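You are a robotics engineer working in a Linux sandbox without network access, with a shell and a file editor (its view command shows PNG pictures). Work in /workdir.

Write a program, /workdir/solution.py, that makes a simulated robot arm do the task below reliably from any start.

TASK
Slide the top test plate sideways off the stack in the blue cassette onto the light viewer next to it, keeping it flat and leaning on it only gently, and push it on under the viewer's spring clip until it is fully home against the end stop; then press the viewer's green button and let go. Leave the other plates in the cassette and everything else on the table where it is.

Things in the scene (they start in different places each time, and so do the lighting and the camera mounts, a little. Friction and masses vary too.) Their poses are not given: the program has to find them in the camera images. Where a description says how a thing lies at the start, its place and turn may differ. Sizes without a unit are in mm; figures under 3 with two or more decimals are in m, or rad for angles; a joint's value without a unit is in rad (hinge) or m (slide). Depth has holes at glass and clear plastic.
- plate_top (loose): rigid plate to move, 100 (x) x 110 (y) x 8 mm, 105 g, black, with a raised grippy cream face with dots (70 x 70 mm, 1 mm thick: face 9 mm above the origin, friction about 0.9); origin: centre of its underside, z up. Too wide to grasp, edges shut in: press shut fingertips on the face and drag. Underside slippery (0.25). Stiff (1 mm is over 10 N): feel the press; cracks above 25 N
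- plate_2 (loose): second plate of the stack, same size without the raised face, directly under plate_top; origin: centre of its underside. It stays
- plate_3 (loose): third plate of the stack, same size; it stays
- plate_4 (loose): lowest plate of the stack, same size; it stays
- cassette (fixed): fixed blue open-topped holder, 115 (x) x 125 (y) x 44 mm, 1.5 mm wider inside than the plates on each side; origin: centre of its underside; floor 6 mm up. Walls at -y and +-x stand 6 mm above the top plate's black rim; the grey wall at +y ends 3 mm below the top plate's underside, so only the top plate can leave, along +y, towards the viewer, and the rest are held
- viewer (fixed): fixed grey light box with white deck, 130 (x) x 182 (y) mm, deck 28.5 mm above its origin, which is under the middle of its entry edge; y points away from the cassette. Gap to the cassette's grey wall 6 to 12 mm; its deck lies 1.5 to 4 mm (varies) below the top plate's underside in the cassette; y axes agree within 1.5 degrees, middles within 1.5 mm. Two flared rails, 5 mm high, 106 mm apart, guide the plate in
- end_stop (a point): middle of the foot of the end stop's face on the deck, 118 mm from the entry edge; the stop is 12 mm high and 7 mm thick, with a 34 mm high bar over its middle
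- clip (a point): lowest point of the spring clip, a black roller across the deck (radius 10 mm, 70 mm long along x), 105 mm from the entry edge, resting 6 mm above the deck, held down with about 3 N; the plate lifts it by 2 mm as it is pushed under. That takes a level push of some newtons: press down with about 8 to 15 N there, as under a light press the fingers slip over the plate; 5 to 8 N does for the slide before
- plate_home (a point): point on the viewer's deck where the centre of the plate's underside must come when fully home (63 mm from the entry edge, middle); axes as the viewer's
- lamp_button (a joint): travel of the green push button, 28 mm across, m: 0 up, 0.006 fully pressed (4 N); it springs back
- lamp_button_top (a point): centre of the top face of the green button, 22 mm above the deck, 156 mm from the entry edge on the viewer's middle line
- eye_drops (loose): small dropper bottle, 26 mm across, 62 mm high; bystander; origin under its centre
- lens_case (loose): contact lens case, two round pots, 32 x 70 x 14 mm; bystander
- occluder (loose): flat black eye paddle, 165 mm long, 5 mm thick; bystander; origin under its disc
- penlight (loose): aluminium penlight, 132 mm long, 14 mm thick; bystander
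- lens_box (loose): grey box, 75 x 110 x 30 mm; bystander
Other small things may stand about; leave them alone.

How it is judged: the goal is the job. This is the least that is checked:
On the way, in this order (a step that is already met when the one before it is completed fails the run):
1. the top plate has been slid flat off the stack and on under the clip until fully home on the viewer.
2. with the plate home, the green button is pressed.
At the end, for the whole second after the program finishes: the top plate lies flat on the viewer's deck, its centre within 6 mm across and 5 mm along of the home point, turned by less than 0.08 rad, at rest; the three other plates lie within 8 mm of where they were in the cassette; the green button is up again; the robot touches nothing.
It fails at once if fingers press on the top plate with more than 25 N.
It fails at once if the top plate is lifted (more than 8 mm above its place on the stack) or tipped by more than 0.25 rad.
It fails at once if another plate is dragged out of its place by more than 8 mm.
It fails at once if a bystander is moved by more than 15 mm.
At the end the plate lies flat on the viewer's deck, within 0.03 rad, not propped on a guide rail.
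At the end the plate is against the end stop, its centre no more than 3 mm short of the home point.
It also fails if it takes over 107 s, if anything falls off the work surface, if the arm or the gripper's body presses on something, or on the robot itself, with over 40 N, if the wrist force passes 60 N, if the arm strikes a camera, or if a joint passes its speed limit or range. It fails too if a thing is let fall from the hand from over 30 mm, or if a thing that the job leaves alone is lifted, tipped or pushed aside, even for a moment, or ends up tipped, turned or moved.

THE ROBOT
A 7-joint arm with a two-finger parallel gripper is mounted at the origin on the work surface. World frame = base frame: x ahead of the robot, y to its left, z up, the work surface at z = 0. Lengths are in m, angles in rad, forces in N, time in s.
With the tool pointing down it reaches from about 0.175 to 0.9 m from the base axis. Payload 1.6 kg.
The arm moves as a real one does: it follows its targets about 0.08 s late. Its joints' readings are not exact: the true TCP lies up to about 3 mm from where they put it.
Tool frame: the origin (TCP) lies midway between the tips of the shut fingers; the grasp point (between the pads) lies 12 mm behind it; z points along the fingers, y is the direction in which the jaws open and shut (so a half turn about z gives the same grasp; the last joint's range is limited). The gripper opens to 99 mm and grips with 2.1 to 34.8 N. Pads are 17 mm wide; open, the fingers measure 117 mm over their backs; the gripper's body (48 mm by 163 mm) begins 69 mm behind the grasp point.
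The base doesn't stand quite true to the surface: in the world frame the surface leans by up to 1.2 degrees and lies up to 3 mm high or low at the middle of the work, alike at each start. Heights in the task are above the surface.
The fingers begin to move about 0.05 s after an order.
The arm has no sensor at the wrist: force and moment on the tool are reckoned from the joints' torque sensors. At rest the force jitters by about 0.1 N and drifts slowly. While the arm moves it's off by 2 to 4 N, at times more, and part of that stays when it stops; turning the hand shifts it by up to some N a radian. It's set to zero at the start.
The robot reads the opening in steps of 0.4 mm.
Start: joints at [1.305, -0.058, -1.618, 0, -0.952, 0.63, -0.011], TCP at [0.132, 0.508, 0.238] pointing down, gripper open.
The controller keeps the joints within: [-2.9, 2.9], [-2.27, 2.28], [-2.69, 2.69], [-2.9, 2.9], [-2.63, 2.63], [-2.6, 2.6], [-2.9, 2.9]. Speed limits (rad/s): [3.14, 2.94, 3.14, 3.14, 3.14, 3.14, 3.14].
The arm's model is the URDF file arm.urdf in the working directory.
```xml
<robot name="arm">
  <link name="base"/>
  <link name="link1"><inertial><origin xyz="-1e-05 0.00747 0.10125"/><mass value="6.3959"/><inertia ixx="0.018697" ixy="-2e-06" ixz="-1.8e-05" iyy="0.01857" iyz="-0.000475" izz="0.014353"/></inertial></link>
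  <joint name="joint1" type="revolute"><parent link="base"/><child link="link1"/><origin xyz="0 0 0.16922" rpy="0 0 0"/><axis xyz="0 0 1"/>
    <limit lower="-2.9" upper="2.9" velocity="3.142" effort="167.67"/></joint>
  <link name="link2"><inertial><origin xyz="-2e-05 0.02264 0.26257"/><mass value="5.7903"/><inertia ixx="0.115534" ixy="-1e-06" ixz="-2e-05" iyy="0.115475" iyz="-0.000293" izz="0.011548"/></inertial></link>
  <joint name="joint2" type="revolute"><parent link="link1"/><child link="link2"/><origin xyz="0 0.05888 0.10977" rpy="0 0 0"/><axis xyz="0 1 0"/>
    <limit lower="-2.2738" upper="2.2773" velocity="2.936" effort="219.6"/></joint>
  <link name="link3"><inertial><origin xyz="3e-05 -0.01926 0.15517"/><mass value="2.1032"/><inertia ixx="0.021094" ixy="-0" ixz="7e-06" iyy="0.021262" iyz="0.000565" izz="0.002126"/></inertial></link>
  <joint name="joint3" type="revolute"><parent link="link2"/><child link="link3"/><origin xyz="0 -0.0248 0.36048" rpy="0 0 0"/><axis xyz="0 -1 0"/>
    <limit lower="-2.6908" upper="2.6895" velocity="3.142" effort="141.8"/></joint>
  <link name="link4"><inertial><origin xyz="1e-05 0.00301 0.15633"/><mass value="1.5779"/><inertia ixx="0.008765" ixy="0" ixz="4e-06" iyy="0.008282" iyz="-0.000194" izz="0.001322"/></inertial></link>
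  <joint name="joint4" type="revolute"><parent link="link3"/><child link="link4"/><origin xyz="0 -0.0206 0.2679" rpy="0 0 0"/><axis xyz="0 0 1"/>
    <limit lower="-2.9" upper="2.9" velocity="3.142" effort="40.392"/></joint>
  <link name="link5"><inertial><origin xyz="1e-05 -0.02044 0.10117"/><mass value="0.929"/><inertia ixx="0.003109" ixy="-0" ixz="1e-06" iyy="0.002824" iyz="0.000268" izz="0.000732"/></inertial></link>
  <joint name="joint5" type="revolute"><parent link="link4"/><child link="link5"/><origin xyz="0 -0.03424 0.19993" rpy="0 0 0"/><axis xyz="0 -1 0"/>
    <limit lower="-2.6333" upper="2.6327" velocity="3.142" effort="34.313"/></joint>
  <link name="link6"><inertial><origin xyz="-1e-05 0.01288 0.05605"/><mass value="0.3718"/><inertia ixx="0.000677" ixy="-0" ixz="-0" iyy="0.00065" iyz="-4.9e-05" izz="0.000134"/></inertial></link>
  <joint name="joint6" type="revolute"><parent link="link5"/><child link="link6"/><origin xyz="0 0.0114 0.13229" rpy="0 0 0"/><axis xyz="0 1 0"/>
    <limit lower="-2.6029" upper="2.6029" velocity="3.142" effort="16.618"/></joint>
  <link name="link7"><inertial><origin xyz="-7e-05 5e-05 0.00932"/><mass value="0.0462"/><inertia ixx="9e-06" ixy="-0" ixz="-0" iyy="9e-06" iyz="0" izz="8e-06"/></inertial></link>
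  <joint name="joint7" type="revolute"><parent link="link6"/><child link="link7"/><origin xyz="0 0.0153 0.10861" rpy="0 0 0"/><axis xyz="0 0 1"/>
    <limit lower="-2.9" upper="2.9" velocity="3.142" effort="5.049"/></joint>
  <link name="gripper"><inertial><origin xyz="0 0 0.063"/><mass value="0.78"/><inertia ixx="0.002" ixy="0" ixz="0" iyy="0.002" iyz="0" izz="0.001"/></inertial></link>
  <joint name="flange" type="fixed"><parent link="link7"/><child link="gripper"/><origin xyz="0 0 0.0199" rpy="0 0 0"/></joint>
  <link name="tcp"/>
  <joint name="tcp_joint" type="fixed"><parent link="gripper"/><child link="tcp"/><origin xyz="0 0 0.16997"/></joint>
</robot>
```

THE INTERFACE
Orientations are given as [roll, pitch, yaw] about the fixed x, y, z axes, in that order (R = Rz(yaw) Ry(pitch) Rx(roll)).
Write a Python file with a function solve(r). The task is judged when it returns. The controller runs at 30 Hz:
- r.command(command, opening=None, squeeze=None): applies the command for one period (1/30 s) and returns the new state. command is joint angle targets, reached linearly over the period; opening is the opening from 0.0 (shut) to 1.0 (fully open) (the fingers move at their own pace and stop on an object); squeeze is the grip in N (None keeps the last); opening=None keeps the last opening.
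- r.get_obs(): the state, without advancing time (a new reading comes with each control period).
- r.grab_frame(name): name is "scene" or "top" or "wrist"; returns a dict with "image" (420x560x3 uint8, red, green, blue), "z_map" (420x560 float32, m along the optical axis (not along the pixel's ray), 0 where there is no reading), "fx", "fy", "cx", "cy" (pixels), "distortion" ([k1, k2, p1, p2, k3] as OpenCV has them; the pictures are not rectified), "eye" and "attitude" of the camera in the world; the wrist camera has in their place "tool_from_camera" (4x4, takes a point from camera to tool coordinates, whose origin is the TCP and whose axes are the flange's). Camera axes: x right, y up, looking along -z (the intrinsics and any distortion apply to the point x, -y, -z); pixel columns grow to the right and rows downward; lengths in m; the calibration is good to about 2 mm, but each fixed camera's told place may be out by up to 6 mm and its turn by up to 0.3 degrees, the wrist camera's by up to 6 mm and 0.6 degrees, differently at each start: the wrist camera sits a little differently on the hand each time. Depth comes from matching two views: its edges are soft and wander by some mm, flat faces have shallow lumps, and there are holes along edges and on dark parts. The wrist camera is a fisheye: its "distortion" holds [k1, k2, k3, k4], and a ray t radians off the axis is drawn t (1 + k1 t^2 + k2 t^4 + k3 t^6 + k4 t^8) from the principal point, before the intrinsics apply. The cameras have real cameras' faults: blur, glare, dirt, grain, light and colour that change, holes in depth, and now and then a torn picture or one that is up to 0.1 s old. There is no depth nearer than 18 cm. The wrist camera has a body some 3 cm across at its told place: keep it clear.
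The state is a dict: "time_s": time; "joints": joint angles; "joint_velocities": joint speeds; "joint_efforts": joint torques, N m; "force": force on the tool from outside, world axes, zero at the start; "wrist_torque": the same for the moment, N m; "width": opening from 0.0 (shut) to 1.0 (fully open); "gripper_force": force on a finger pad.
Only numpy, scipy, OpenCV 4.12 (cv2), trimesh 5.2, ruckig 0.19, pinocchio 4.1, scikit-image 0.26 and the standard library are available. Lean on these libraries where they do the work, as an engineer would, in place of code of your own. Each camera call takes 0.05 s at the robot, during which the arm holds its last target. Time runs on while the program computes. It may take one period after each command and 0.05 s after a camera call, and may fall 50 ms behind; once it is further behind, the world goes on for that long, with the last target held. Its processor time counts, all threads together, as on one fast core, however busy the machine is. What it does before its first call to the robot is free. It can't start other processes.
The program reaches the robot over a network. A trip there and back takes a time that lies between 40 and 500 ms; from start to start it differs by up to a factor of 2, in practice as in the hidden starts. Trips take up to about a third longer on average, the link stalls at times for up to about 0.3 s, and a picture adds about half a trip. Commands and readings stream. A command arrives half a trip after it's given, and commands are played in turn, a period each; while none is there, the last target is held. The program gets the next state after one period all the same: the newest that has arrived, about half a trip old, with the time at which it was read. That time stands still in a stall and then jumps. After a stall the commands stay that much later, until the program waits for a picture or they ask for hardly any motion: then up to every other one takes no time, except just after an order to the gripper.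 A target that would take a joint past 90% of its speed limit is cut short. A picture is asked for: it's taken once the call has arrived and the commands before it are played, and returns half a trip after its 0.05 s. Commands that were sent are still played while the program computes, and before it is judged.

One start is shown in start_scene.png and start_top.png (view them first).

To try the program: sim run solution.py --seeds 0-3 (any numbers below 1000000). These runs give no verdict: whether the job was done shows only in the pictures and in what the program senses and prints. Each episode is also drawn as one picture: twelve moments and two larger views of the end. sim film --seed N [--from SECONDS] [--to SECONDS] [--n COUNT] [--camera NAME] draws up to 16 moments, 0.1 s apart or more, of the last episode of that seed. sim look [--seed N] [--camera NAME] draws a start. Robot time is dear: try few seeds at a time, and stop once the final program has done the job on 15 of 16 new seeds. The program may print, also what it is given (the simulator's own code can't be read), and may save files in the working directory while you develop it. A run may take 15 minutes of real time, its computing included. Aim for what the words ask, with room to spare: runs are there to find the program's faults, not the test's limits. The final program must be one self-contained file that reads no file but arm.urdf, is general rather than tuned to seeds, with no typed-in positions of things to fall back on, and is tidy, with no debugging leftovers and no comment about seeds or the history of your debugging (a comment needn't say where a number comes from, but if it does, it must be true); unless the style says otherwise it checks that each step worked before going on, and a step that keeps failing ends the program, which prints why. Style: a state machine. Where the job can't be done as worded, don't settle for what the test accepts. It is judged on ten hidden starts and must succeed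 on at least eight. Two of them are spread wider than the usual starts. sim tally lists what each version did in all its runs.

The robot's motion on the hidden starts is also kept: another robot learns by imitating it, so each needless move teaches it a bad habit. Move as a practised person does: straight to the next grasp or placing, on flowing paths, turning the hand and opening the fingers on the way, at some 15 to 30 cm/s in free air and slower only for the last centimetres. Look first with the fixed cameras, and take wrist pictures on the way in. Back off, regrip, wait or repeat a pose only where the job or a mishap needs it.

View /workdir/start_scene.png

View /workdir/start_top.png

```bash
cd /workdir; ls -la; sim --help; cat arm.urdf | head -50; nproc; which python python3
```

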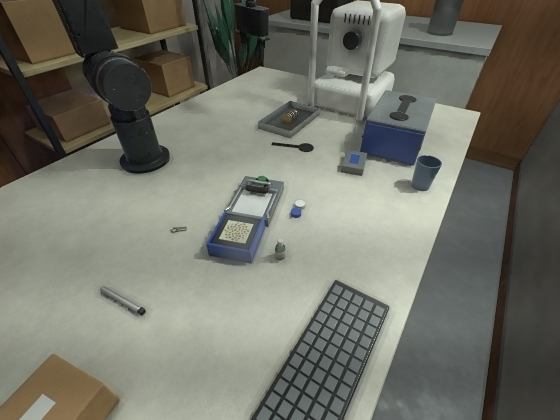

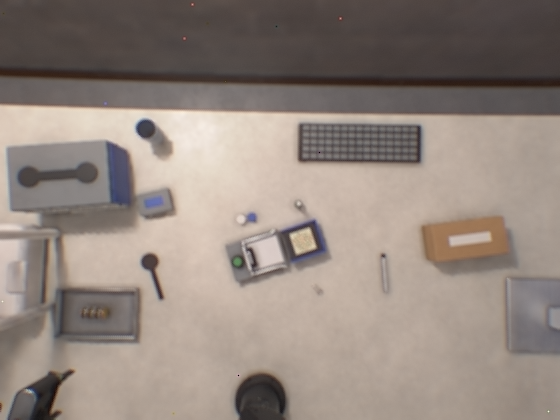

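```text
total 512
drwxr-xr-x  3 agent agent   4096 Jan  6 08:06 .
drwxr-xr-x 23 root  root    4096 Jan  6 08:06 ..
-rw-r--r--  1 agent agent   3472 Jan  1  1970 arm.urdf
drwxr-xr-x  2 agent agent   4096 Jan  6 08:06 pics
-rw-r--r--  1 agent agent 270914 Jan  1  1970 start_scene.png
-rw-r--r--  1 agent agent 229897 Jan  1  1970 start_top.png
usage: sim [-h] {run,look,film,tally} ...

positional arguments:
  {run,look,film,tally}

options:
  -h, --help            show this help message and exit
<robot name="arm">
  <link name="base"/>
  <link name="link1"><inertial><origin xyz="-1e-05 0.00747 0.10125"/><mass value="6.3959"/><inertia ixx="0.018697" ixy="-2e-06" ixz="-1.8e-05" iyy="0.01857" iyz="-0.000475" izz="0.014353"/></inertial></link>
  <joint name="joint1" type="revolute"><parent link="base"/><child link="link1"/><origin xyz="0 0 0.16922" rpy="0 0 0"/><axis xyz="0 0 1"/>
    <limit lower="-2.9" upper="2.9" velocity="3.142" effort="167.67"/></joint>
  <link name="link2"><inertial><origin xyz="-2e-05 0.02264 0.26257"/><mass value="5.7903"/><inertia ixx="0.115534" ixy="-1e-06" ixz="-2e-05" iyy="0.115475" iyz="-0.000293" izz="0.011548"/></inertial></link>
  <joint name="joint2" type="revolute"><parent link="link1"/><child link="link2"/><origin xyz="0 0.05888 0.10977" rpy="0 0 0"/><axis xyz="0 1 0"/>
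    <limit lower="-2.2738" upper="2.2773" velocity="2.936" effort="219.6"/></joint>
  <link name="link3"><inertial><origin xyz="3e-05 -0.01926 0.15517"/><mass value="2.1032"/><inertia ixx="0.021094" ixy="-0" ixz="7e-06" iyy="0.021262" iyz="0.000565" izz="0.002126"/></inertial></link>
  <joint name="joint3" type="revolute"><parent link="link2"/><child link="link3"/><origin xyz="0 -0.0248 0.36048" rpy="0 0 0"/><axis xyz="0 -1 0"/>
    <limit lower="-2.6908" upper="2.6895" velocity="3.142" effort="141.8"/></joint>
  <link name="link4"><inertial><origin xyz="1e-05 0.00301 0.15633"/><mass value="1.5779"/><inertia ixx="0.008765" ixy="0" ixz="4e-06" iyy="0.008282" iyz="-0.000194" izz="0.001322"/></inertial></link>
  <joint name="joint4" type="revolute"><parent link="link3"/><child link="link4"/><origin xyz="0 -0.0206 0.2679" rpy="0 0 0"/><axis xyz="0 0 1"/>
    <limit lower="-2.9" upper="2.9" velocity="3.142" effort="40.392"/></joint>
  <link name="link5"><inertial><origin xyz="1e-05 -0.02044 0.10117"/><mass value="0.929"/><inertia ixx="0.003109" ixy="-0" ixz="1e-06" iyy="0.002824" iyz="0.000268" izz="0.000732"/></inertial></link>
  <joint name="joint5" type="revolute"><parent link="link4"/><child link="link5"/><origin xyz="0 -0.03424 0.19993" rpy="0 0 0"/><axis xyz="0 -1 0"/>
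    <limit lower="-2.6333" upper="2.6327" velocity="3.142" effort="34.313"/></joint>
  <link name="link6"><inertial><origin xyz="-1e-05 0.01288 0.05605"/><mass value="0.3718"/><inertia ixx="0.000677" ixy="-0" ixz="-0" iyy="0.00065" iyz="-4.9e-05" izz="0.000134"/></inertial></link>
  <joint name="joint6" type="revolute"><parent link="link5"/><child link="link6"/><origin xyz="0 0.0114 0.13229" rpy="0 0 0"/><axis xyz="0 1 0"/>
    <limit lower="-2.6029" upper="2.6029" velocity="3.142" effort="16.618"/></joint>
  <link name="link7"><inertial><origin xyz="-7e-05 5e-05 0.00932"/><mass value="0.0462"/><inertia ixx="9e-06" ixy="-0" ixz="-0" iyy="9e-06" iyz="0" izz="8e-06"/></inertial></link>
  <joint name="joint7" type="revolute"><parent link="link6"/><child link="link7"/><origin xyz="0 0.0153 0.10861" rpy="0 0 0"/><axis xyz="0 0 1"/>
    <limit lower="-2.9" upper="2.9" velocity="3.142" effort="5.049"/></joint>
  <link name="gripper"><inertial><origin xyz="0 0 0.063"/><mass value="0.78"/><inertia ixx="0.002" ixy="0" ixz="0" iyy="0.002" iyz="0" izz="0.001"/></inertial></link>
  <joint name="flange" type="fixed"><parent link="link7"/><child link="gripper"/><origin xyz="0 0 0.0199" rpy="0 0 0"/></joint>
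  <link name="tcp"/>
  <joint name="tcp_joint" type="fixed"><parent link="gripper"/><child link="tcp"/><origin xyz="0 0 0.16997"/></joint>
</robot>4
/bin/python
/bin/python3
```

```bash
cd /workdir; for c in run look film tally; do sim $c --help; done; ls pics; sim tally
```

```bash
cd /workdir; for s in 1 2 3 4 5 6; do sim look --seed $s --camera top; done; sim look --seed 1 --camera wrist; ls pics
```

```text
usage: sim run [-h] [--seeds SEEDS] [--film] program

positional arguments:
  program

options:
  -h, --help     show this help message and exit
  --seeds SEEDS
  --film
usage: sim look [-h] [--seed SEED] [--camera CAMERA]

options:
  -h, --help       show this help message and exit
  --seed SEED
  --camera CAMERA
usage: sim film [-h] [--seed SEED] [--from START] [--to STOP] [--n N]
                [--camera CAMERA]

options:
  -h, --help       show this help message and exit
  --seed SEED
  --from START
  --to STOP
  --n N
  --camera CAMERA
usage: sim tally [-h] [program]

positional arguments:
  program

options:
  -h, --help  show this help message and exit
no runs yet
```

```text
picture: /workdir/pics/look_1.png
picture: /workdir/pics/look_2.png
picture: /workdir/pics/look_3.png
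picture: /workdir/pics/look_4.png
picture: /workdir/pics/look_5.png
picture: /workdir/pics/look_6.png
picture: /workdir/pics/look_7.png
look_1.png
look_2.png
look_3.png
look_4.png
look_5.png
look_6.png
look_7.png
```

```bash
cd /workdir; python -c "
import cv2,numpy as np
im=[cv2.imread(f'pics/look_{i}.png') for i in range(1,8)]
print([i.shape for i in im])
cv2.imwrite('pics/m.png',np.vstack([np.hstack(im[:3]),np.hstack(im[3:6])]))"
```

View /workdir/pics/m.png

View /workdir/pics/look_7.png

```text
[(420, 560, 3), (420, 560, 3), (420, 560, 3), (420, 560, 3), (420, 560, 3), (420, 560, 3), (420, 560, 3)]
```

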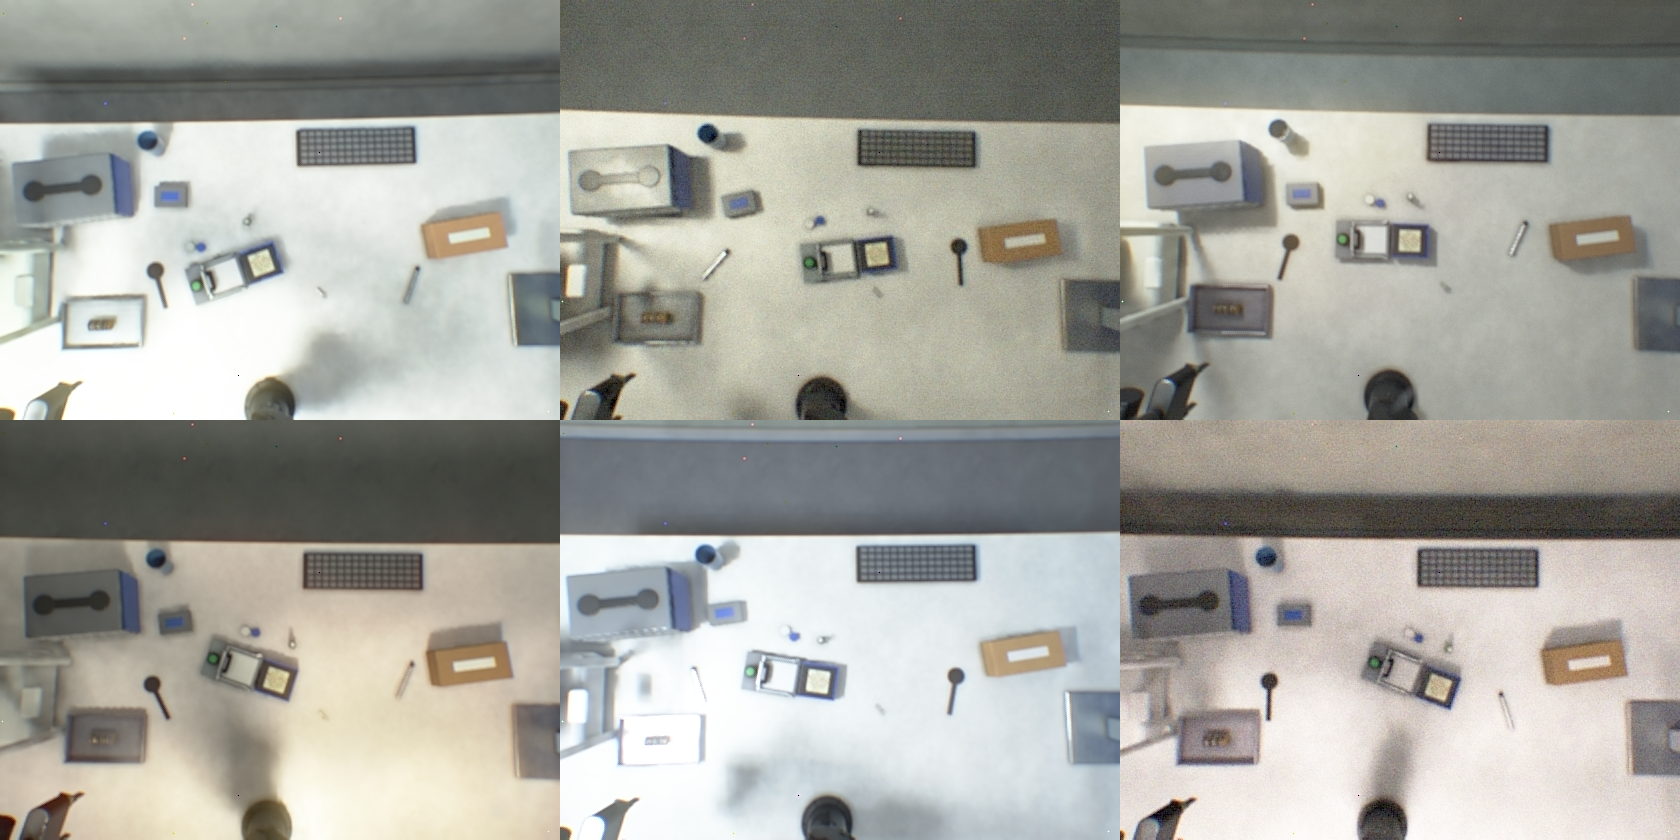

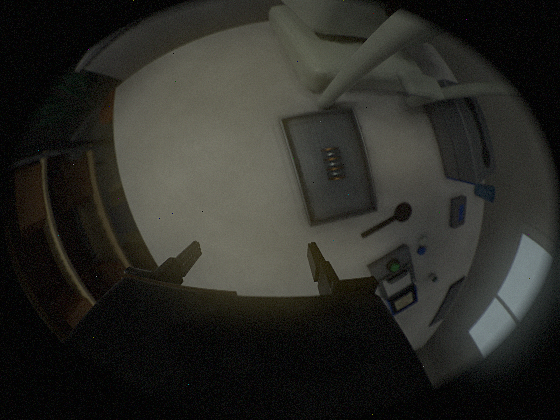

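```bash
cd /workdir; mkdir -p data; cat > probe0.py <<'E'
import pickle, time, numpy as np, os
def solve(r):
    out={}
    o=r.get_obs(); print(o)
    q=np.array(o['joints'])
    for n in ['top','scene','wrist']:
        out[n]=r.grab_frame(n); print(n, r.get_obs()['time_s'])
    ts=[]
    for i in range(12): ts.append(r.command(q)['time_s'])
    print(np.round(ts,3))
    k=len(os.listdir('data'))
    pickle.dump(out,open(f'data/p0_{k}.pkl','wb'))
    for n in out: print(n,{k:v for k,v in out[n].items() if k not in('image','z_map')})
E
sim run probe0.py --seeds 1-4; ls data pics
```

```text
seed 1: ran (3.11 s)
  peaks (forces smoothed over 0.04 s; joint_speed as a share of its limit): {'wrist_N': 0.02, 'joint_speed': 0.0}
  printed:
    {'time_s': 0.0, 'joints': array([ 1.30469946e+00, -5.75818529e-02, -1.61848592e+00,  4.42470327e-05,
           -9.51943422e-01,  6.29819409e-01, -1.13083505e-02]), 'joint_velocities': array([-0.00119932, -0.00010498,  0.0017159 ,  0.00094823,  0.00053496,
            0.00127968,  0.00090129]), 'joint_efforts': array([ 1.73235732e-01, -2.02343868e+01,  2.11280447e+01, -4.61924342e-01,
            1.53001810e+00,  1.30340037e-02,  3.12677557e-02]), 'force': array([0., 0., 0.]), 'wrist_torque': array([ 0.00231449, -0.00529545,  0.00156671]), 'gripper_force': 0.0, 'width': 1.0007566585956418}
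    top 0.2917
    scene 0.7417
    wrist 1.1417
    [1.183 1.217 1.233 1.292 1.325 1.358 1.375 1.408 1.442 1.467 1.525 1.558]
    top {'fx': 348.59999999999997, 'fy': 348.59999999999997, 'cx': 278.1875, 'cy': 216.5, 'distortion': array([0.0368, 0.    , 0.    , 0.    , 0.    ]), 'eye': array([ 0.52261215, -0.02236667,  1.21651473]), 'attitude': array([ 0.08362736, -0.00723333, -1.59097599])}
    scene {'fx': 305.08333333333337, 'fy': 305.08333333333337, 'cx': 279.7916666666667, 'cy': 209.79166666666666, 'distortion': array([0., 0., 0., 0., 0.]), 'eye': array([ 0.91750618, -0.547371  ,  0.61079718]), 'attitude': array([ 0.82197875, -0.01118169,  0.5398037 ])}
    wrist {'fx': 189.95666666666668, 'fy': 169.06166666666667, 'cx': 279.7741666666667, 'cy': 214.01500000000001, 'distortion': array([-0.01477, -0.03108,  0.00975, -0.00104]), 'tool_from_camera': array([[-9.17920911e-04, -9.54542103e-01, -2.98074706e-01,
            -8.02018150e-02],
           [-9.99999553e-01,  8.08181035e-04,  4.91412632e-04,
            -2.14413809e-02],
           [-2.28175722e-04,  2.98075024e-01, -9.54542418e-01,
            -1.49665497e-01],
           [ 0.00000000e+00,  0.00000000e+00,  0.00000000e+00,
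             1.00000000e+00]])}
seed 2: ran (3.12 s)
  peaks (forces smoothed over 0.04 s; joint_speed as a share of its limit): {'wrist_N': 0.02, 'joint_speed': 0.0}
  printed:
    {'time_s': 0.0, 'joints': array([ 1.30472648e+00, -5.75811660e-02, -1.61847301e+00,  6.23522590e-05,
           -9.51965257e-01,  6.29835510e-01, -1.12949756e-02]), 'joint_velocities': array([ 0.00090186,  0.00046257,  0.00103253, -0.00131936,  0.00035936,
            0.00055388,  0.00046159]), 'joint_efforts': array([ 1.67972215e-01, -2.02660817e+01,  2.10764365e+01, -5.03405446e-01,
            1.50871889e+00,  2.11547162e-03, -5.54157133e-03]), 'force': array([0., 0., 0.]), 'wrist_torque': array([ 0.0005829 ,  0.00304101, -0.00165625]), 'gripper_force': 0.0, 'width': 1.0007566585956418}
    top 0.2917
    scene 0.6833
    wrist 1.1417
    [1.15  1.183 1.242 1.267 1.3   1.342 1.375 1.408 1.442 1.475 1.508 1.542]
    top {'fx': 348.59999999999997, 'fy': 348.59999999999997, 'cx': 278.1875, 'cy': 216.5, 'distortion': array([0.0368, 0.    , 0.    , 0.    , 0.    ]), 'eye': array([ 0.53398687, -0.00536039,  1.22177832]), 'attitude': array([ 0.07847433, -0.03543588, -1.55650206])}
    scene {'fx': 305.08333333333337, 'fy': 305.08333333333337, 'cx': 279.7916666666667, 'cy': 209.79166666666666, 'distortion': array([0., 0., 0., 0., 0.]), 'eye': array([ 0.93377189, -0.51956799,  0.63484355]), 'attitude': array([0.76597555, 0.0137299 , 0.56433669])}
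    wrist {'fx': 189.95666666666668, 'fy': 169.06166666666667, 'cx': 279.7741666666667, 'cy': 214.01500000000001, 'distortion': array([-0.01477, -0.03108,  0.00975, -0.00104]), 'tool_from_camera': array([[-9.17920911e-04, -9.54542103e-01, -2.98074706e-01,
            -8.02015601e-02],
           [-9.99999553e-01,  8.08181035e-04,  4.91412632e-04,
            -2.14429448e-02],
           [-2.28175722e-04,  2.98075024e-01, -9.54542418e-01,
            -1.49666393e-01],
           [ 0.00000000e+00,  0.00000000e+00,  0.00000000e+00,
             1.00000000e+00]])}
seed 3: ran (2.97 s)
  peaks (forces smoothed over 0.04 s; joint_speed as a share of its limit): {'wrist_N': 0.02, 'joint_speed': 0.0}
  printed:
    {'time_s': 0.0, 'joints': array([ 1.30470701e+00, -5.75847771e-02, -1.61849305e+00,  6.00715307e-05,
           -9.51916411e-01,  6.29808835e-01, -1.12886472e-02]), 'joint_velocities': array([ 0.00015935,  0.00074331, -0.00010064, -0.00098817, -0.00032979,
           -0.00066555,  0.00027609]), 'joint_efforts': array([  0.20302947, -20.25133602,  21.09446437,  -0.53494034,
             1.50782117,   0.02215772,   0.03847438]), 'force': array([0., 0., 0.]), 'wrist_torque': array([-0.0015404 , -0.00214143, -0.00327462]), 'gripper_force': 0.0, 'width': 1.0007566585956418}
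    top 0.275
    scene 0.6583
    wrist 1.0083
    [1.05  1.083 1.117 1.15  1.183 1.217 1.242 1.283 1.308 1.333 1.367 1.417]
    top {'fx': 348.59999999999997, 'fy': 348.59999999999997, 'cx': 278.1875, 'cy': 216.5, 'distortion': array([0.0368, 0.    , 0.    , 0.    , 0.    ]), 'eye': array([ 0.54700564, -0.02214844,  1.22298527]), 'attitude': array([ 4.86443099e-02, -6.72753634e-04, -1.54732868e+00])}
    scene {'fx': 305.08333333333337, 'fy': 305.08333333333337, 'cx': 279.7916666666667, 'cy': 209.79166666666666, 'distortion': array([0., 0., 0., 0., 0.]), 'eye': array([ 0.93298181, -0.53499575,  0.63625916]), 'attitude': array([7.74085670e-01, 2.56291689e-04, 5.65194723e-01])}
    wrist {'fx': 189.95666666666668, 'fy': 169.06166666666667, 'cx': 279.7741666666667, 'cy': 214.01500000000001, 'distortion': array([-0.01477, -0.03108,  0.00975, -0.00104]), 'tool_from_camera': array([[-9.17920911e-04, -9.54542103e-01, -2.98074706e-01,
            -8.02021155e-02],
           [-9.99999553e-01,  8.08181035e-04,  4.91412632e-04,
            -2.14435159e-02],
           [-2.28175722e-04,  2.98075024e-01, -9.54542418e-01,
            -1.49665564e-01],
           [ 0.00000000e+00,  0.00000000e+00,  0.00000000e+00,
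             1.00000000e+00]])}
seed 4: ran (2.75 s)
  peaks (forces smoothed over 0.04 s; joint_speed as a share of its limit): {'wrist_N': 0.02, 'joint_speed': 0.0}
  printed:
    {'time_s': 0.0, 'joints': array([ 1.30470419e+00, -5.75810080e-02, -1.61847868e+00,  7.61637927e-05,
           -9.51939236e-01,  6.29807467e-01, -1.13321986e-02]), 'joint_velocities': array([-3.96137148e-04, -6.75808579e-04, -4.72969885e-04,  5.31364200e-05,
            2.15765010e-04, -8.49917655e-05,  2.72398501e-04]), 'joint_efforts': array([ 1.80364013e-01, -2.02940272e+01,  2.10818459e+01, -4.97072992e-01,
            1.49211291e+00,  4.75739086e-02, -1.39065321e-02]), 'force': array([0., 0., 0.]), 'wrist_torque': array([ 0.00608233, -0.00436858,  0.00653172]), 'gripper_force': 0.0, 'width': 1.0007566585956418}
    top 0.2167
    scene 0.5417
    wrist 0.8583
    [0.875 0.925 0.958 0.983 1.025 1.05  1.083 1.117 1.133 1.183 1.217 1.25 ]
    top {'fx': 348.59999999999997, 'fy': 348.59999999999997, 'cx': 278.1875, 'cy': 216.5, 'distortion': array([0.0368, 0.    , 0.    , 0.    , 0.    ]), 'eye': array([ 0.52363246, -0.03543624,  1.22004051]), 'attitude': array([ 0.08727279,  0.00539431, -1.55863249])}
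    scene {'fx': 305.08333333333337, 'fy': 305.08333333333337, 'cx': 279.7916666666667, 'cy': 209.79166666666666, 'distortion': array([0., 0., 0., 0., 0.]), 'eye': array([ 0.93055825, -0.50991762,  0.6356326 ]), 'attitude': array([0.80106369, 0.00615062, 0.58506435])}
    wrist {'fx': 189.95666666666668, 'fy': 169.06166666666667, 'cx': 279.7741666666667, 'cy': 214.01500000000001, 'distortion': array([-0.01477, -0.03108,  0.00975, -0.00104]), 'tool_from_camera': array([[-9.17920911e-04, -9.54542103e-01, -2.98074706e-01,
            -8.02017182e-02],
           [-9.99999553e-01,  8.08181035e-04,  4.91412632e-04,
            -2.14398710e-02],
           [-2.28175722e-04,  2.98075024e-01, -9.54542418e-01,
            -1.49665253e-01],
           [ 0.00000000e+00,  0.00000000e+00,  0.00000000e+00,
             1.00000000e+00]])}
seed 1 drawn, picture: /workdir/pics/film_4_1.png
seed 2 drawn, picture: /workdir/pics/film_4_2.png
seed 3 drawn, picture: /workdir/pics/film_4_3.png
seed 4 drawn, picture: /workdir/pics/film_4_4.png
4 run
data:
p0_0.pkl
p0_1.pkl
p0_2.pkl
p0_3.pkl

pics:
film_4_1.png
film_4_2.png
film_4_3.png
film_4_4.png
look_1.png
look_2.png
look_3.png
look_4.png
look_5.png
look_6.png
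look_7.png
m.png
```

```bash
cd /workdir; cat > lib0.py <<'E'
import numpy as np, cv2, pickle
from scipy.spatial.transform import Rotation as Rot
def cloud(f):
    K=np.array([[f['fx'],0,f['cx']],[0,f['fy'],f['cy']],[0,0,1]])
    v,u=np.mgrid[:420,:560]
    n=cv2.undistortPoints(np.stack([u,v],-1).reshape(-1,1,2).astype(float),K,f['distortion']).reshape(420,560,2)
    z=f['z_map']
    pc=np.stack([n[...,0]*z,-n[...,1]*z,-z],-1)
    return pc@Rot.from_euler('xyz',f['attitude']).as_matrix().T+f['eye']
def proj(f,P):
    K=np.array([[f['fx'],0,f['cx']],[0,f['fy'],f['cy']],[0,0,1]])
    c=(P.reshape(-1,3)-f['eye'])@Rot.from_euler('xyz',f['attitude']).as_matrix()*[1,-1,-1]
    x=c[:,:2]/c[:,2:]; r2=(x**2).sum(1,keepdims=True)
    return (x*(1+f['distortion'][0]*r2)*[f['fx'],f['fy']]+[f['cx'],f['cy']]).reshape(P.shape[:-1]+(2,))
E
python - <<'E'
from lib0 import *
rows=[]
for k in range(4):
    d=pickle.load(open(f'data/p0_{k}.pkl','rb'))
    row=[]
    for n in['top','scene']:
        f=d[n];P=cloud(f)
        X,Y=np.meshgrid(np.arange(.72,.32,-.001),np.arange(.27,-.18,-.001),indexing='ij')
        uv=proj(f,np.stack([X,Y,0*X+.039],-1)).astype(np.float32)
        im=cv2.remap(f['image'],uv,None,cv2.INTER_CUBIC)[...,::-1]
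        h=P[...,2].astype(np.float32); h[f['z_map']==0]=-1
        H=cv2.remap(h,uv,None,cv2.INTER_NEAREST)
        c=cv2.applyColorMap(np.clip((H+.015)/.085*255,0,255).astype(np.uint8),cv2.COLORMAP_TURBO);c[H<-.5]=0
        row+=[im,c]
    rows.append(np.hstack(row))
cv2.imwrite('pics/m.png',np.vstack(rows))
import pinocchio as pin
m=pin.buildModelFromUrdf('arm.urdf');D=m.createData()
pin.framesForwardKinematics(m,D,np.array([1.305, -0.058, -1.618, 0, -0.952, 0.63, -0.011]));print(D.oMf[m.getFrameId('tcp')])
E
```

View /workdir/pics/m.png

View /workdir/pics/film_4_1.png

```text
  R =
   -0.252048    -0.967715 -0.000107001
   -0.967715     0.252048 -0.000393042
 0.000407322  4.48072e-06           -1
  p =  0.13209 0.507815 0.238509
```

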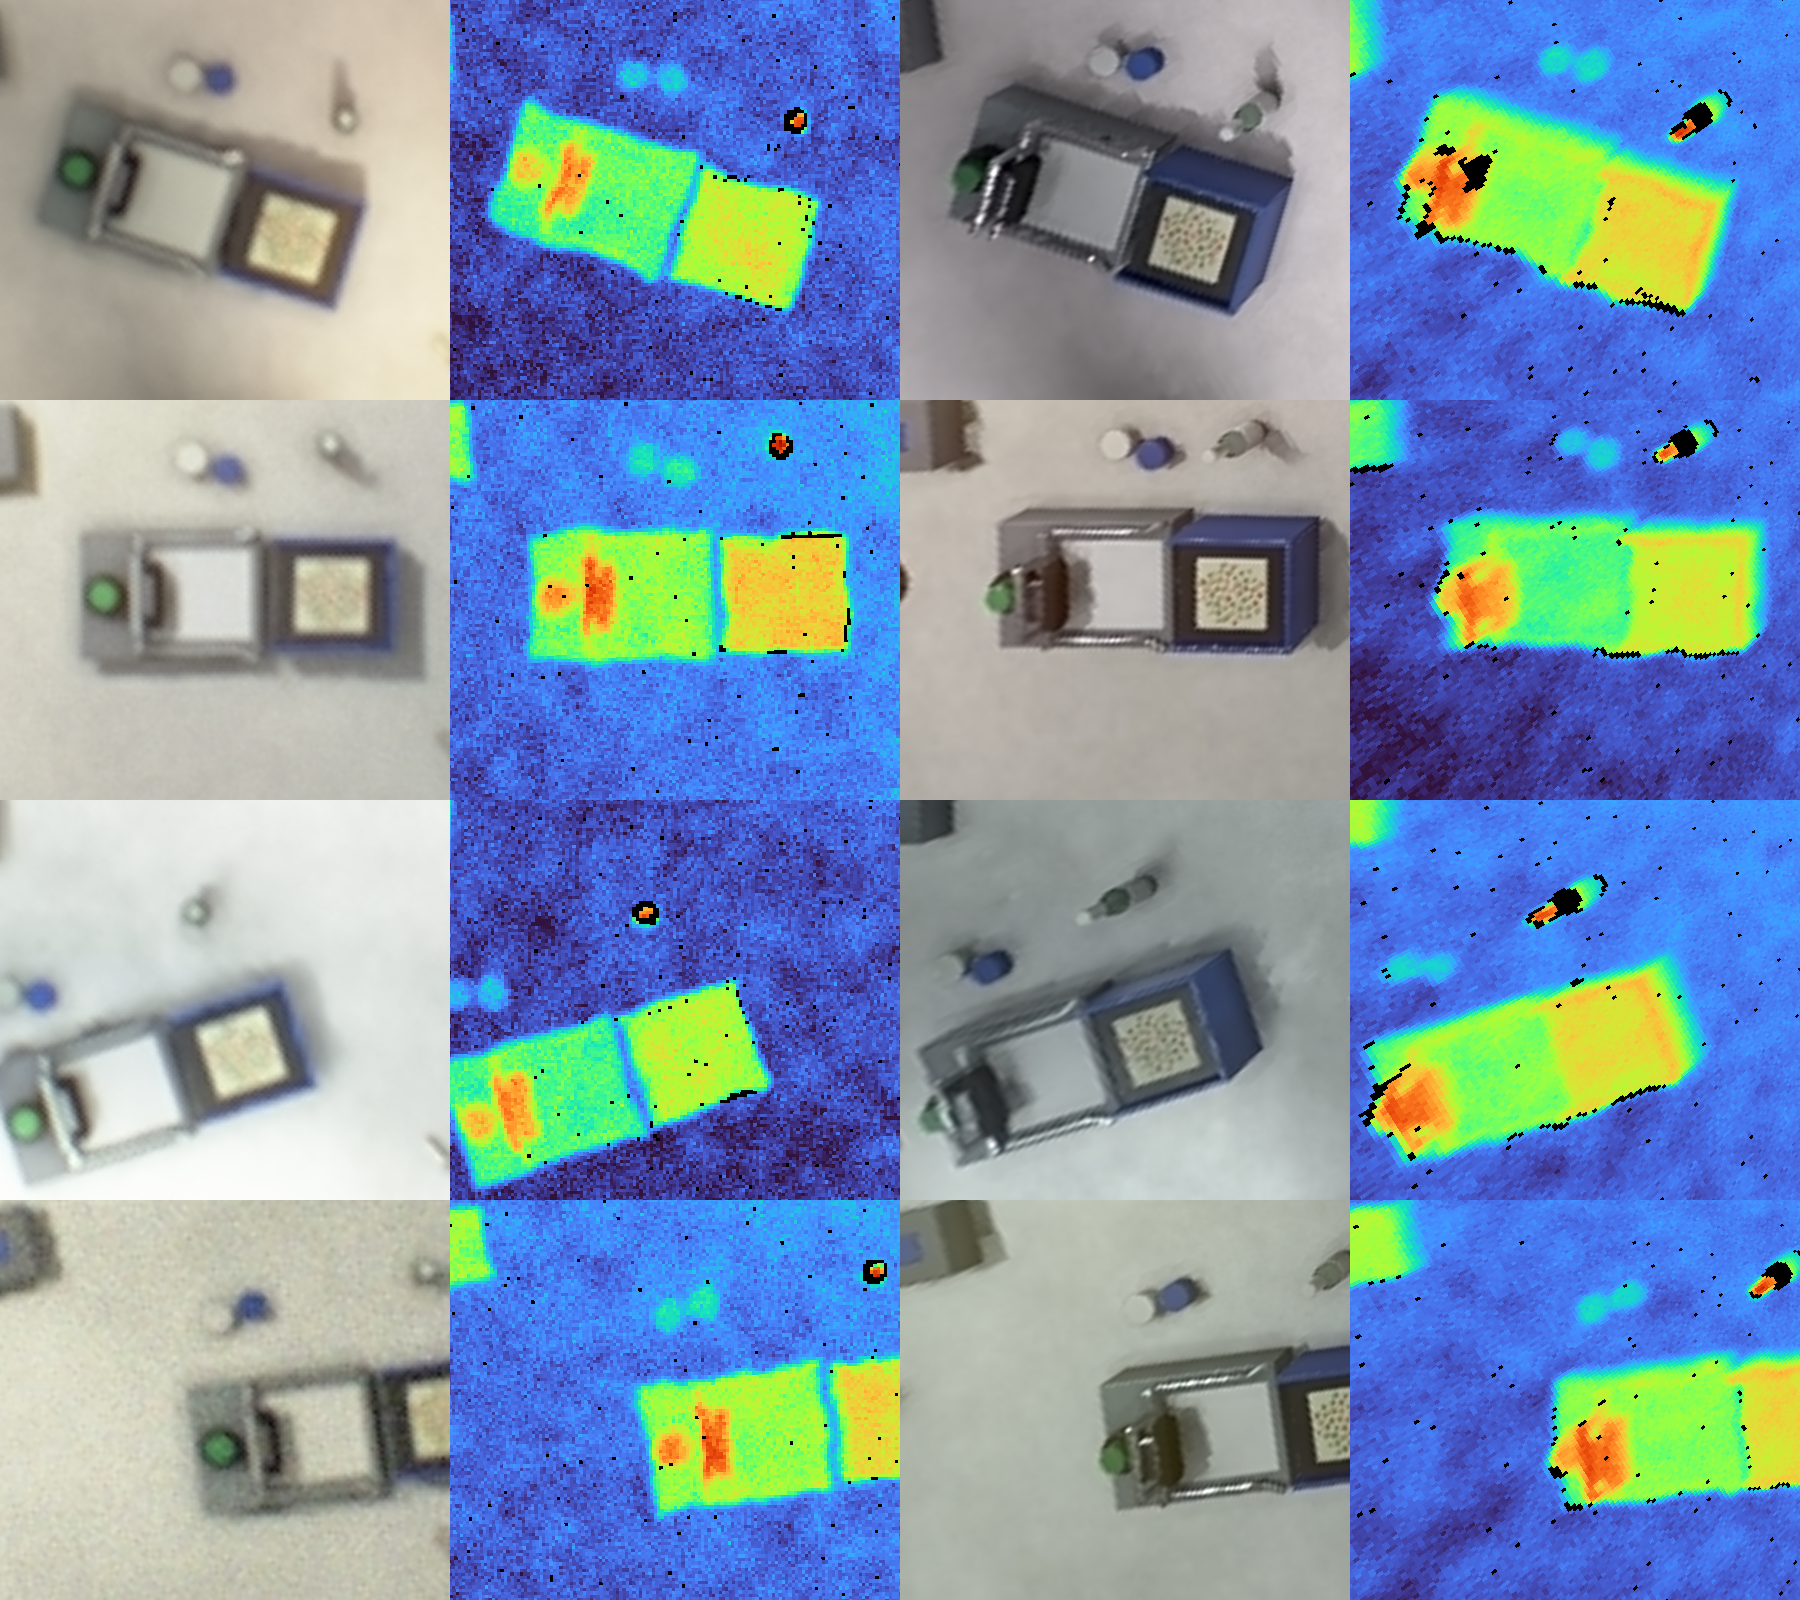

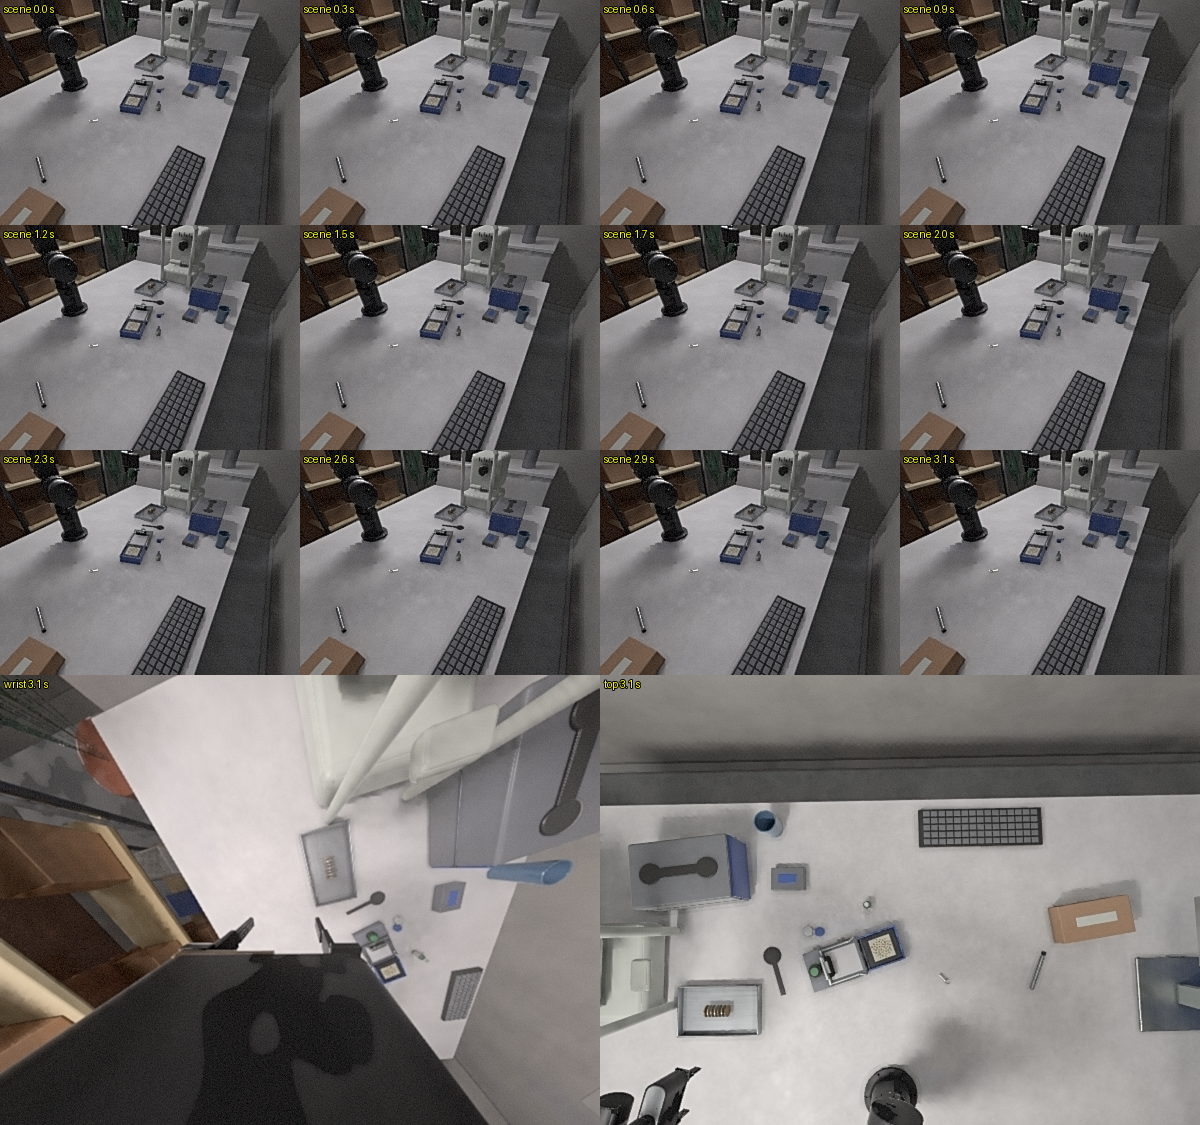

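```bash
cd /workdir; cat > vision.py <<'E'
import cv2
import numpy as np
import pinocchio as pin
from scipy.optimize import least_squares
from scipy.spatial.transform import Rotation

cv2.setNumThreads(1)

FACE_HALF = 0.035
FACE_HEIGHT = 0.039
FACE_TO_BUTTON = 0.2275
BUTTON_RADIUS = 0.014
BUTTON_OVER_STACK = 0.010


class StepFailed(Exception):
    """A step did not do what it should; the text says what was wrong."""


def heading(yaw):
    return np.array([np.cos(yaw), np.sin(yaw)])


def left_of(direction):
    return np.array([-direction[1], direction[0]])


class Plane:
    """z = height + slope . (xy - anchor)"""

    def __init__(self, anchor, height, slope):
        self.anchor, self.height, self.slope = np.array(anchor[:2]), height, slope

    def z(self, xy):
        return self.height + (xy - self.anchor) @ self.slope

    def lift(self, xy, above=0.0):
        return np.concatenate([xy, (self.z(xy) + above)[..., None]], axis=-1)

    def raised(self, above):
        return Plane(self.anchor, self.height + above, self.slope)


class View:
    """One picture together with its camera's pose in the world."""

    def __init__(self, frame, tool_pose=None):
        self.image = frame["image"].astype(np.float32)
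        self.depth = frame["z_map"]
        self.focal = np.array([frame["fx"], frame["fy"]])
        self.centre = np.array([frame["cx"], frame["cy"]])
        self.K = np.array([[frame["fx"], 0, frame["cx"]], [0, frame["fy"], frame["cy"]], [0, 0, 1]])
        self.distortion = np.asarray(frame["distortion"], float)
        self.fisheye = tool_pose is not None
        if self.fisheye:
            pose = tool_pose @ frame["tool_from_camera"]
            turn, self.eye = pose[:3, :3], pose[:3, 3]
        else:
            turn = Rotation.from_euler("xyz", frame["attitude"]).as_matrix()
            self.eye = np.asarray(frame["eye"], float)
        self.turn = turn * [1, -1, -1]

    def pixels(self, points):
        local = (points - self.eye) @ self.turn
        xy = local[..., :2] / np.maximum(local[..., 2:], 1e-3)
        x, y = xy[..., :1], xy[..., 1:]
        r2 = x * x + y * y
        if self.fisheye:
            r = np.sqrt(r2) + 1e-9
            t = np.arctan(r)
            xy = xy * t / r * np.polyval([*self.distortion[::-1], 1], t * t)
        else:
            k1, k2, p1, p2, k3 = self.distortion
            xy = xy * np.polyval([k3, k2, k1, 1], r2) + np.concatenate(
                [2 * p1 * x * y + p2 * (r2 + 2 * x * x), p1 * (r2 + 2 * y * y) + 2 * p2 * x * y], axis=-1)
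        return (xy * self.focal + self.centre).astype(np.float32)

    def colours(self, points):
        """Colours seen at a 2-D array of world points."""
        return cv2.remap(self.image, self.pixels(points), None, cv2.INTER_LINEAR)

    def measured(self, points):
        """What the depth map holds on the rays through a 2-D array of points; NaN in holes."""
        depth = cv2.remap(self.depth, self.pixels(points), None, cv2.INTER_NEAREST)
        rays = points - self.eye
        scale = np.where(depth > 0, depth, np.nan) / (rays @ self.turn[:, 2])
        return self.eye + rays * scale[..., None]


def grid(xs, ys):
    return np.stack(np.meshgrid(xs, ys, indexing="ij"), axis=-1)


def fit_surface(view):
    """The work surface within the arm's reach, from a fixed camera's depth."""
    level = Plane(np.array([0.5, 0.0]), 0.0, np.zeros(2))
    points = view.measured(level.lift(grid(np.arange(0.2, 0.8, 0.01), np.arange(-0.45, 0.45, 0.01))))
    points = points[np.abs(points[..., 2]) < 0.03]
    if len(points) < 500:
        raise StepFailed("the work surface is not in the picture")
    rows = np.c_[np.ones(len(points)), points[:, :2] - level.anchor]
    fit = np.array([np.median(points[:, 2]), 0, 0])
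    for band in (0.02, 0.01, 0.006, 0.005):
        near = np.abs(rows @ fit - points[:, 2]) < band
        fit = np.linalg.lstsq(rows[near], points[near, 2], rcond=None)[0]
    return Plane(level.anchor, fit[0], fit[1:])


def greenness(rgb):
    return (rgb[..., 1] - np.maximum(rgb[..., 0], rgb[..., 2])) / (rgb[..., 1] + 30)


def search_station(view, surface):
    """Rough place of the plate's face and direction to the viewer, searched over the whole reach."""
    cell = 0.004
    cells = grid(np.arange(0.1, 0.95, cell), np.arange(-0.65, 0.65, cell))
    points = surface.lift(cells, FACE_HEIGHT)
    seen = view.measured(points)
    height = seen[..., 2] - surface.z(seen[..., :2])
    raised = np.where(np.isnan(height), 0.5, (height > 0.016) & (height < 0.075)).astype(np.float32)
    rgb = view.colours(points)
    light = np.log(rgb[..., :2].mean(axis=-1) + 10)
    green = cv2.blur(greenness(rgb / rgb[raised == 0].mean(axis=0) * rgb[raised == 0].mean()), (5, 5))

    radius = np.linalg.norm(grid(*[np.arange(-14, 15) * cell] * 2), axis=-1)
    def ring_mean(image, inner, outer):
        ring = ((radius >= inner) & (radius <= outer)).astype(np.float32)
        return cv2.filter2D(image, -1, ring / ring.sum())
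    contrast = ring_mean(light, 0, 0.032) - ring_mean(light, 0.046, 0.054)
    score = contrast * (ring_mean(raised, 0, 0.054) > 0.8)
    peaks = np.argwhere((score == cv2.dilate(score, np.ones((15, 15)))) & (score > 0.2))

    yaws = np.radians(np.arange(0, 360, 1.5))
    ahead = heading(yaws).T[:, None]
    aside = heading(yaws + np.pi / 2).T[:, None]
    def mean_at(image, peak, offsets):
        where = peak + (offsets[:, :1] * ahead + offsets[:, 1:] * aside) / cell
        return cv2.remap(image, where[..., ::-1].astype(np.float32), None, cv2.INTER_LINEAR).mean(axis=1)
    lengthwise = np.arange(0.08, 0.25, 0.01)
    deck = grid(lengthwise, np.linspace(-0.055, 0.055, 5)).reshape(-1, 2)
    beside = grid(lengthwise, [-0.078, 0.078]).reshape(-1, 2)
    button = np.array([[FACE_TO_BUTTON, 0.0]])
    best = (1.0, None, None)
    for peak in peaks:
        shape = mean_at(raised, peak, deck) - mean_at(raised, peak, beside)
        match = shape + 0.5 * min(score[tuple(peak)], 1) + np.clip(4 * mean_at(green, peak, button), 0, 0.8)
        if match.max() > best[0]:
            best = (match.max(), cells[tuple(peak)], yaws[match.argmax()])
    if best[1] is None:
        raise StepFailed("the cassette and the viewer are not in the picture")
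    return best[1], best[2], best[0]


def fit_face(view, plane, centre, yaw, reach, sides=(0, 1, 2, 3)):
    """Fit a square to the cream face's edges as drawn on the plane: centre, yaw, half width."""
    half = FACE_HALF
    spots = np.linspace(-0.027, 0.027, 13)
    for span in (reach, 0.007, 0.005):
        steps = np.arange(-span, span, 0.0004)
        found, side_of = [], []
        for side in sides:
            out = heading(yaw + side * np.pi / 2)
            lines = centre + spots[:, None, None] * left_of(out) + (half + steps)[:, None] * out
            light = view.colours(plane.lift(lines))[..., :2].mean(axis=-1)
            fall = -np.gradient(cv2.GaussianBlur(light, (0, 0), 3, sigmaY=0.6), axis=1)
            weight = np.clip(fall - 0.6 * fall.max(axis=1, keepdims=True), 1e-9, None)
            weight *= np.abs(steps - steps[fall.argmax(axis=1), None]) < 0.004
            found.append((lines * weight[..., None]).sum(axis=1) / weight.sum(axis=1)[:, None])
            side_of.append(np.full(len(spots), side))
        found, side_of = np.concatenate(found), np.concatenate(side_of)
        def misfit(p):
            return ((found - p[:2]) * heading(p[2] + side_of * np.pi / 2).T).sum(axis=1) - p[3]
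        fit = least_squares(misfit, [*centre, yaw, half], loss="soft_l1", f_scale=0.0005, x_scale=[1, 1, 30, 1], max_nfev=15)
        centre, yaw, half = fit.x[:2], fit.x[2], fit.x[3]
    good = np.mean(np.abs(fit.fun) < 0.0015)
    if good < 0.65 or abs(half - FACE_HALF) > 0.004:
        raise StepFailed("the plate's face is not clear in the picture")
    return centre, yaw, half, good


def find_button(view, plane, near):
    """Centre of the green button's top as drawn on the plane."""
    cell = 0.001
    cells = near + grid(*[np.arange(-0.036, 0.036, cell)] * 2)
    rgb = cv2.GaussianBlur(view.colours(plane.lift(cells)), (0, 0), 1.0)
    grey = np.median(rgb, axis=(0, 1)) + 1
    rgb *= grey.mean() / grey
    green = rgb[..., 1] - (rgb[..., 0] + rgb[..., 2]) / 2
    radius = np.linalg.norm(grid(*[np.arange(-14, 15) * cell] * 2), axis=-1)
    disc = (radius <= BUTTON_RADIUS).astype(np.float32)
    score = cv2.filter2D(green, -1, disc / disc.sum())
    peak = np.unravel_index(score.argmax(), score.shape)
    if score[peak] < 0.08 * grey.mean():
        raise StepFailed("the green button is not clear in the picture")
    weight = np.clip(green / score[peak] - 0.4, 0, 0.4)
    weight *= np.linalg.norm(cells - cells[peak], axis=-1) < BUTTON_RADIUS + 0.004
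    return (cells * weight[..., None]).sum(axis=(0, 1)) / weight.sum(), score[peak]/grey.mean(), weight.sum()/0.4
E
cat > t1.py <<'E'
from vision import *
import pickle,time,glob
np.set_printoptions(precision=2,suppress=True)
for fn in sorted(glob.glob('data/p0_*.pkl')):
    d=pickle.load(open(fn,'rb'));print(fn)
    for n in ['top','scene']:
        t=time.process_time()
        v=View(d[n]);s=fit_surface(v)
        c,y,m=search_station(v,s)
        c2,y2,h,g=fit_face(v,s.raised(.039),c,y,.012)
        try:b,sc,a=find_button(v,s.raised(.049),c2+heading(y)*.2275)
        except StepFailed as e: print(e);continue
        e=b-c2
        fz=np.nanmedian(v.measured(s.lift(c2+grid(*[np.linspace(-.03,.03,15)]*2),.039))[...,2])
        print(n,'z',round(s.z(c2)*1e3,1),'fz',round(fz*1e3,1),np.degrees(s.slope),c*1e3,c2*1e3,np.degrees([y,y2,np.arctan2(e[1],e[0])]),np.array([m,h*1e3,g,np.linalg.norm(e)*1e3,sc,a,time.process_time()-t]))
E
python t1.py
```

```text
data/p0_0.pkl
top z -6.7 fz 32.9 [ 0.49 -0.56] [480. -22.] [481.8  -21.44] [72.   72.69 72.21] [  2.16  36.68   1.   225.03   0.27 634.59   0.05]
scene z -2.1 fz 37.2 [ 0.43 -0.44] [476. -18.] [478.91 -19.97] [69.   72.97 71.85] [  1.67  35.88   1.   224.46   0.21 647.67   0.04]
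data/p0_1.pkl
top z 0.3 fz 38.5 [ 0.55 -0.76] [524. -62.] [525.4  -61.23] [88.5  89.31 90.16] [  2.17  37.24   1.   227.12   0.24 617.65   0.04]
scene z -5.4 fz 33.6 [ 0.69 -0.63] [524. -58.] [523.2  -56.82] [90.   89.15 89.62] [  1.76  35.81   1.   224.5    0.14 525.54   0.03]
data/p0_2.pkl
top z -8.7 fz 30.0 [ 0.55 -0.23] [468.  30.] [467.48  28.93] [108.   108.27 107.99] [  2.17  37.61   1.   226.9    0.18 565.93   0.04]
the green button is not clear in the picture
data/p0_3.pkl
top z -0.7 fz 38.2 [ 0.82 -0.49] [ 504. -178.] [ 503.42 -177.24] [97.5  97.31 97.95] [  2.26  38.03   1.   230.37   0.27 645.95   0.03]
scene z -2.9 fz 36.9 [ 0.64 -0.25] [ 492. -174.] [ 495.46 -175.32] [96.   97.98 97.16] [  1.82  35.56   1.   226.67   0.19 684.76   0.04]
```

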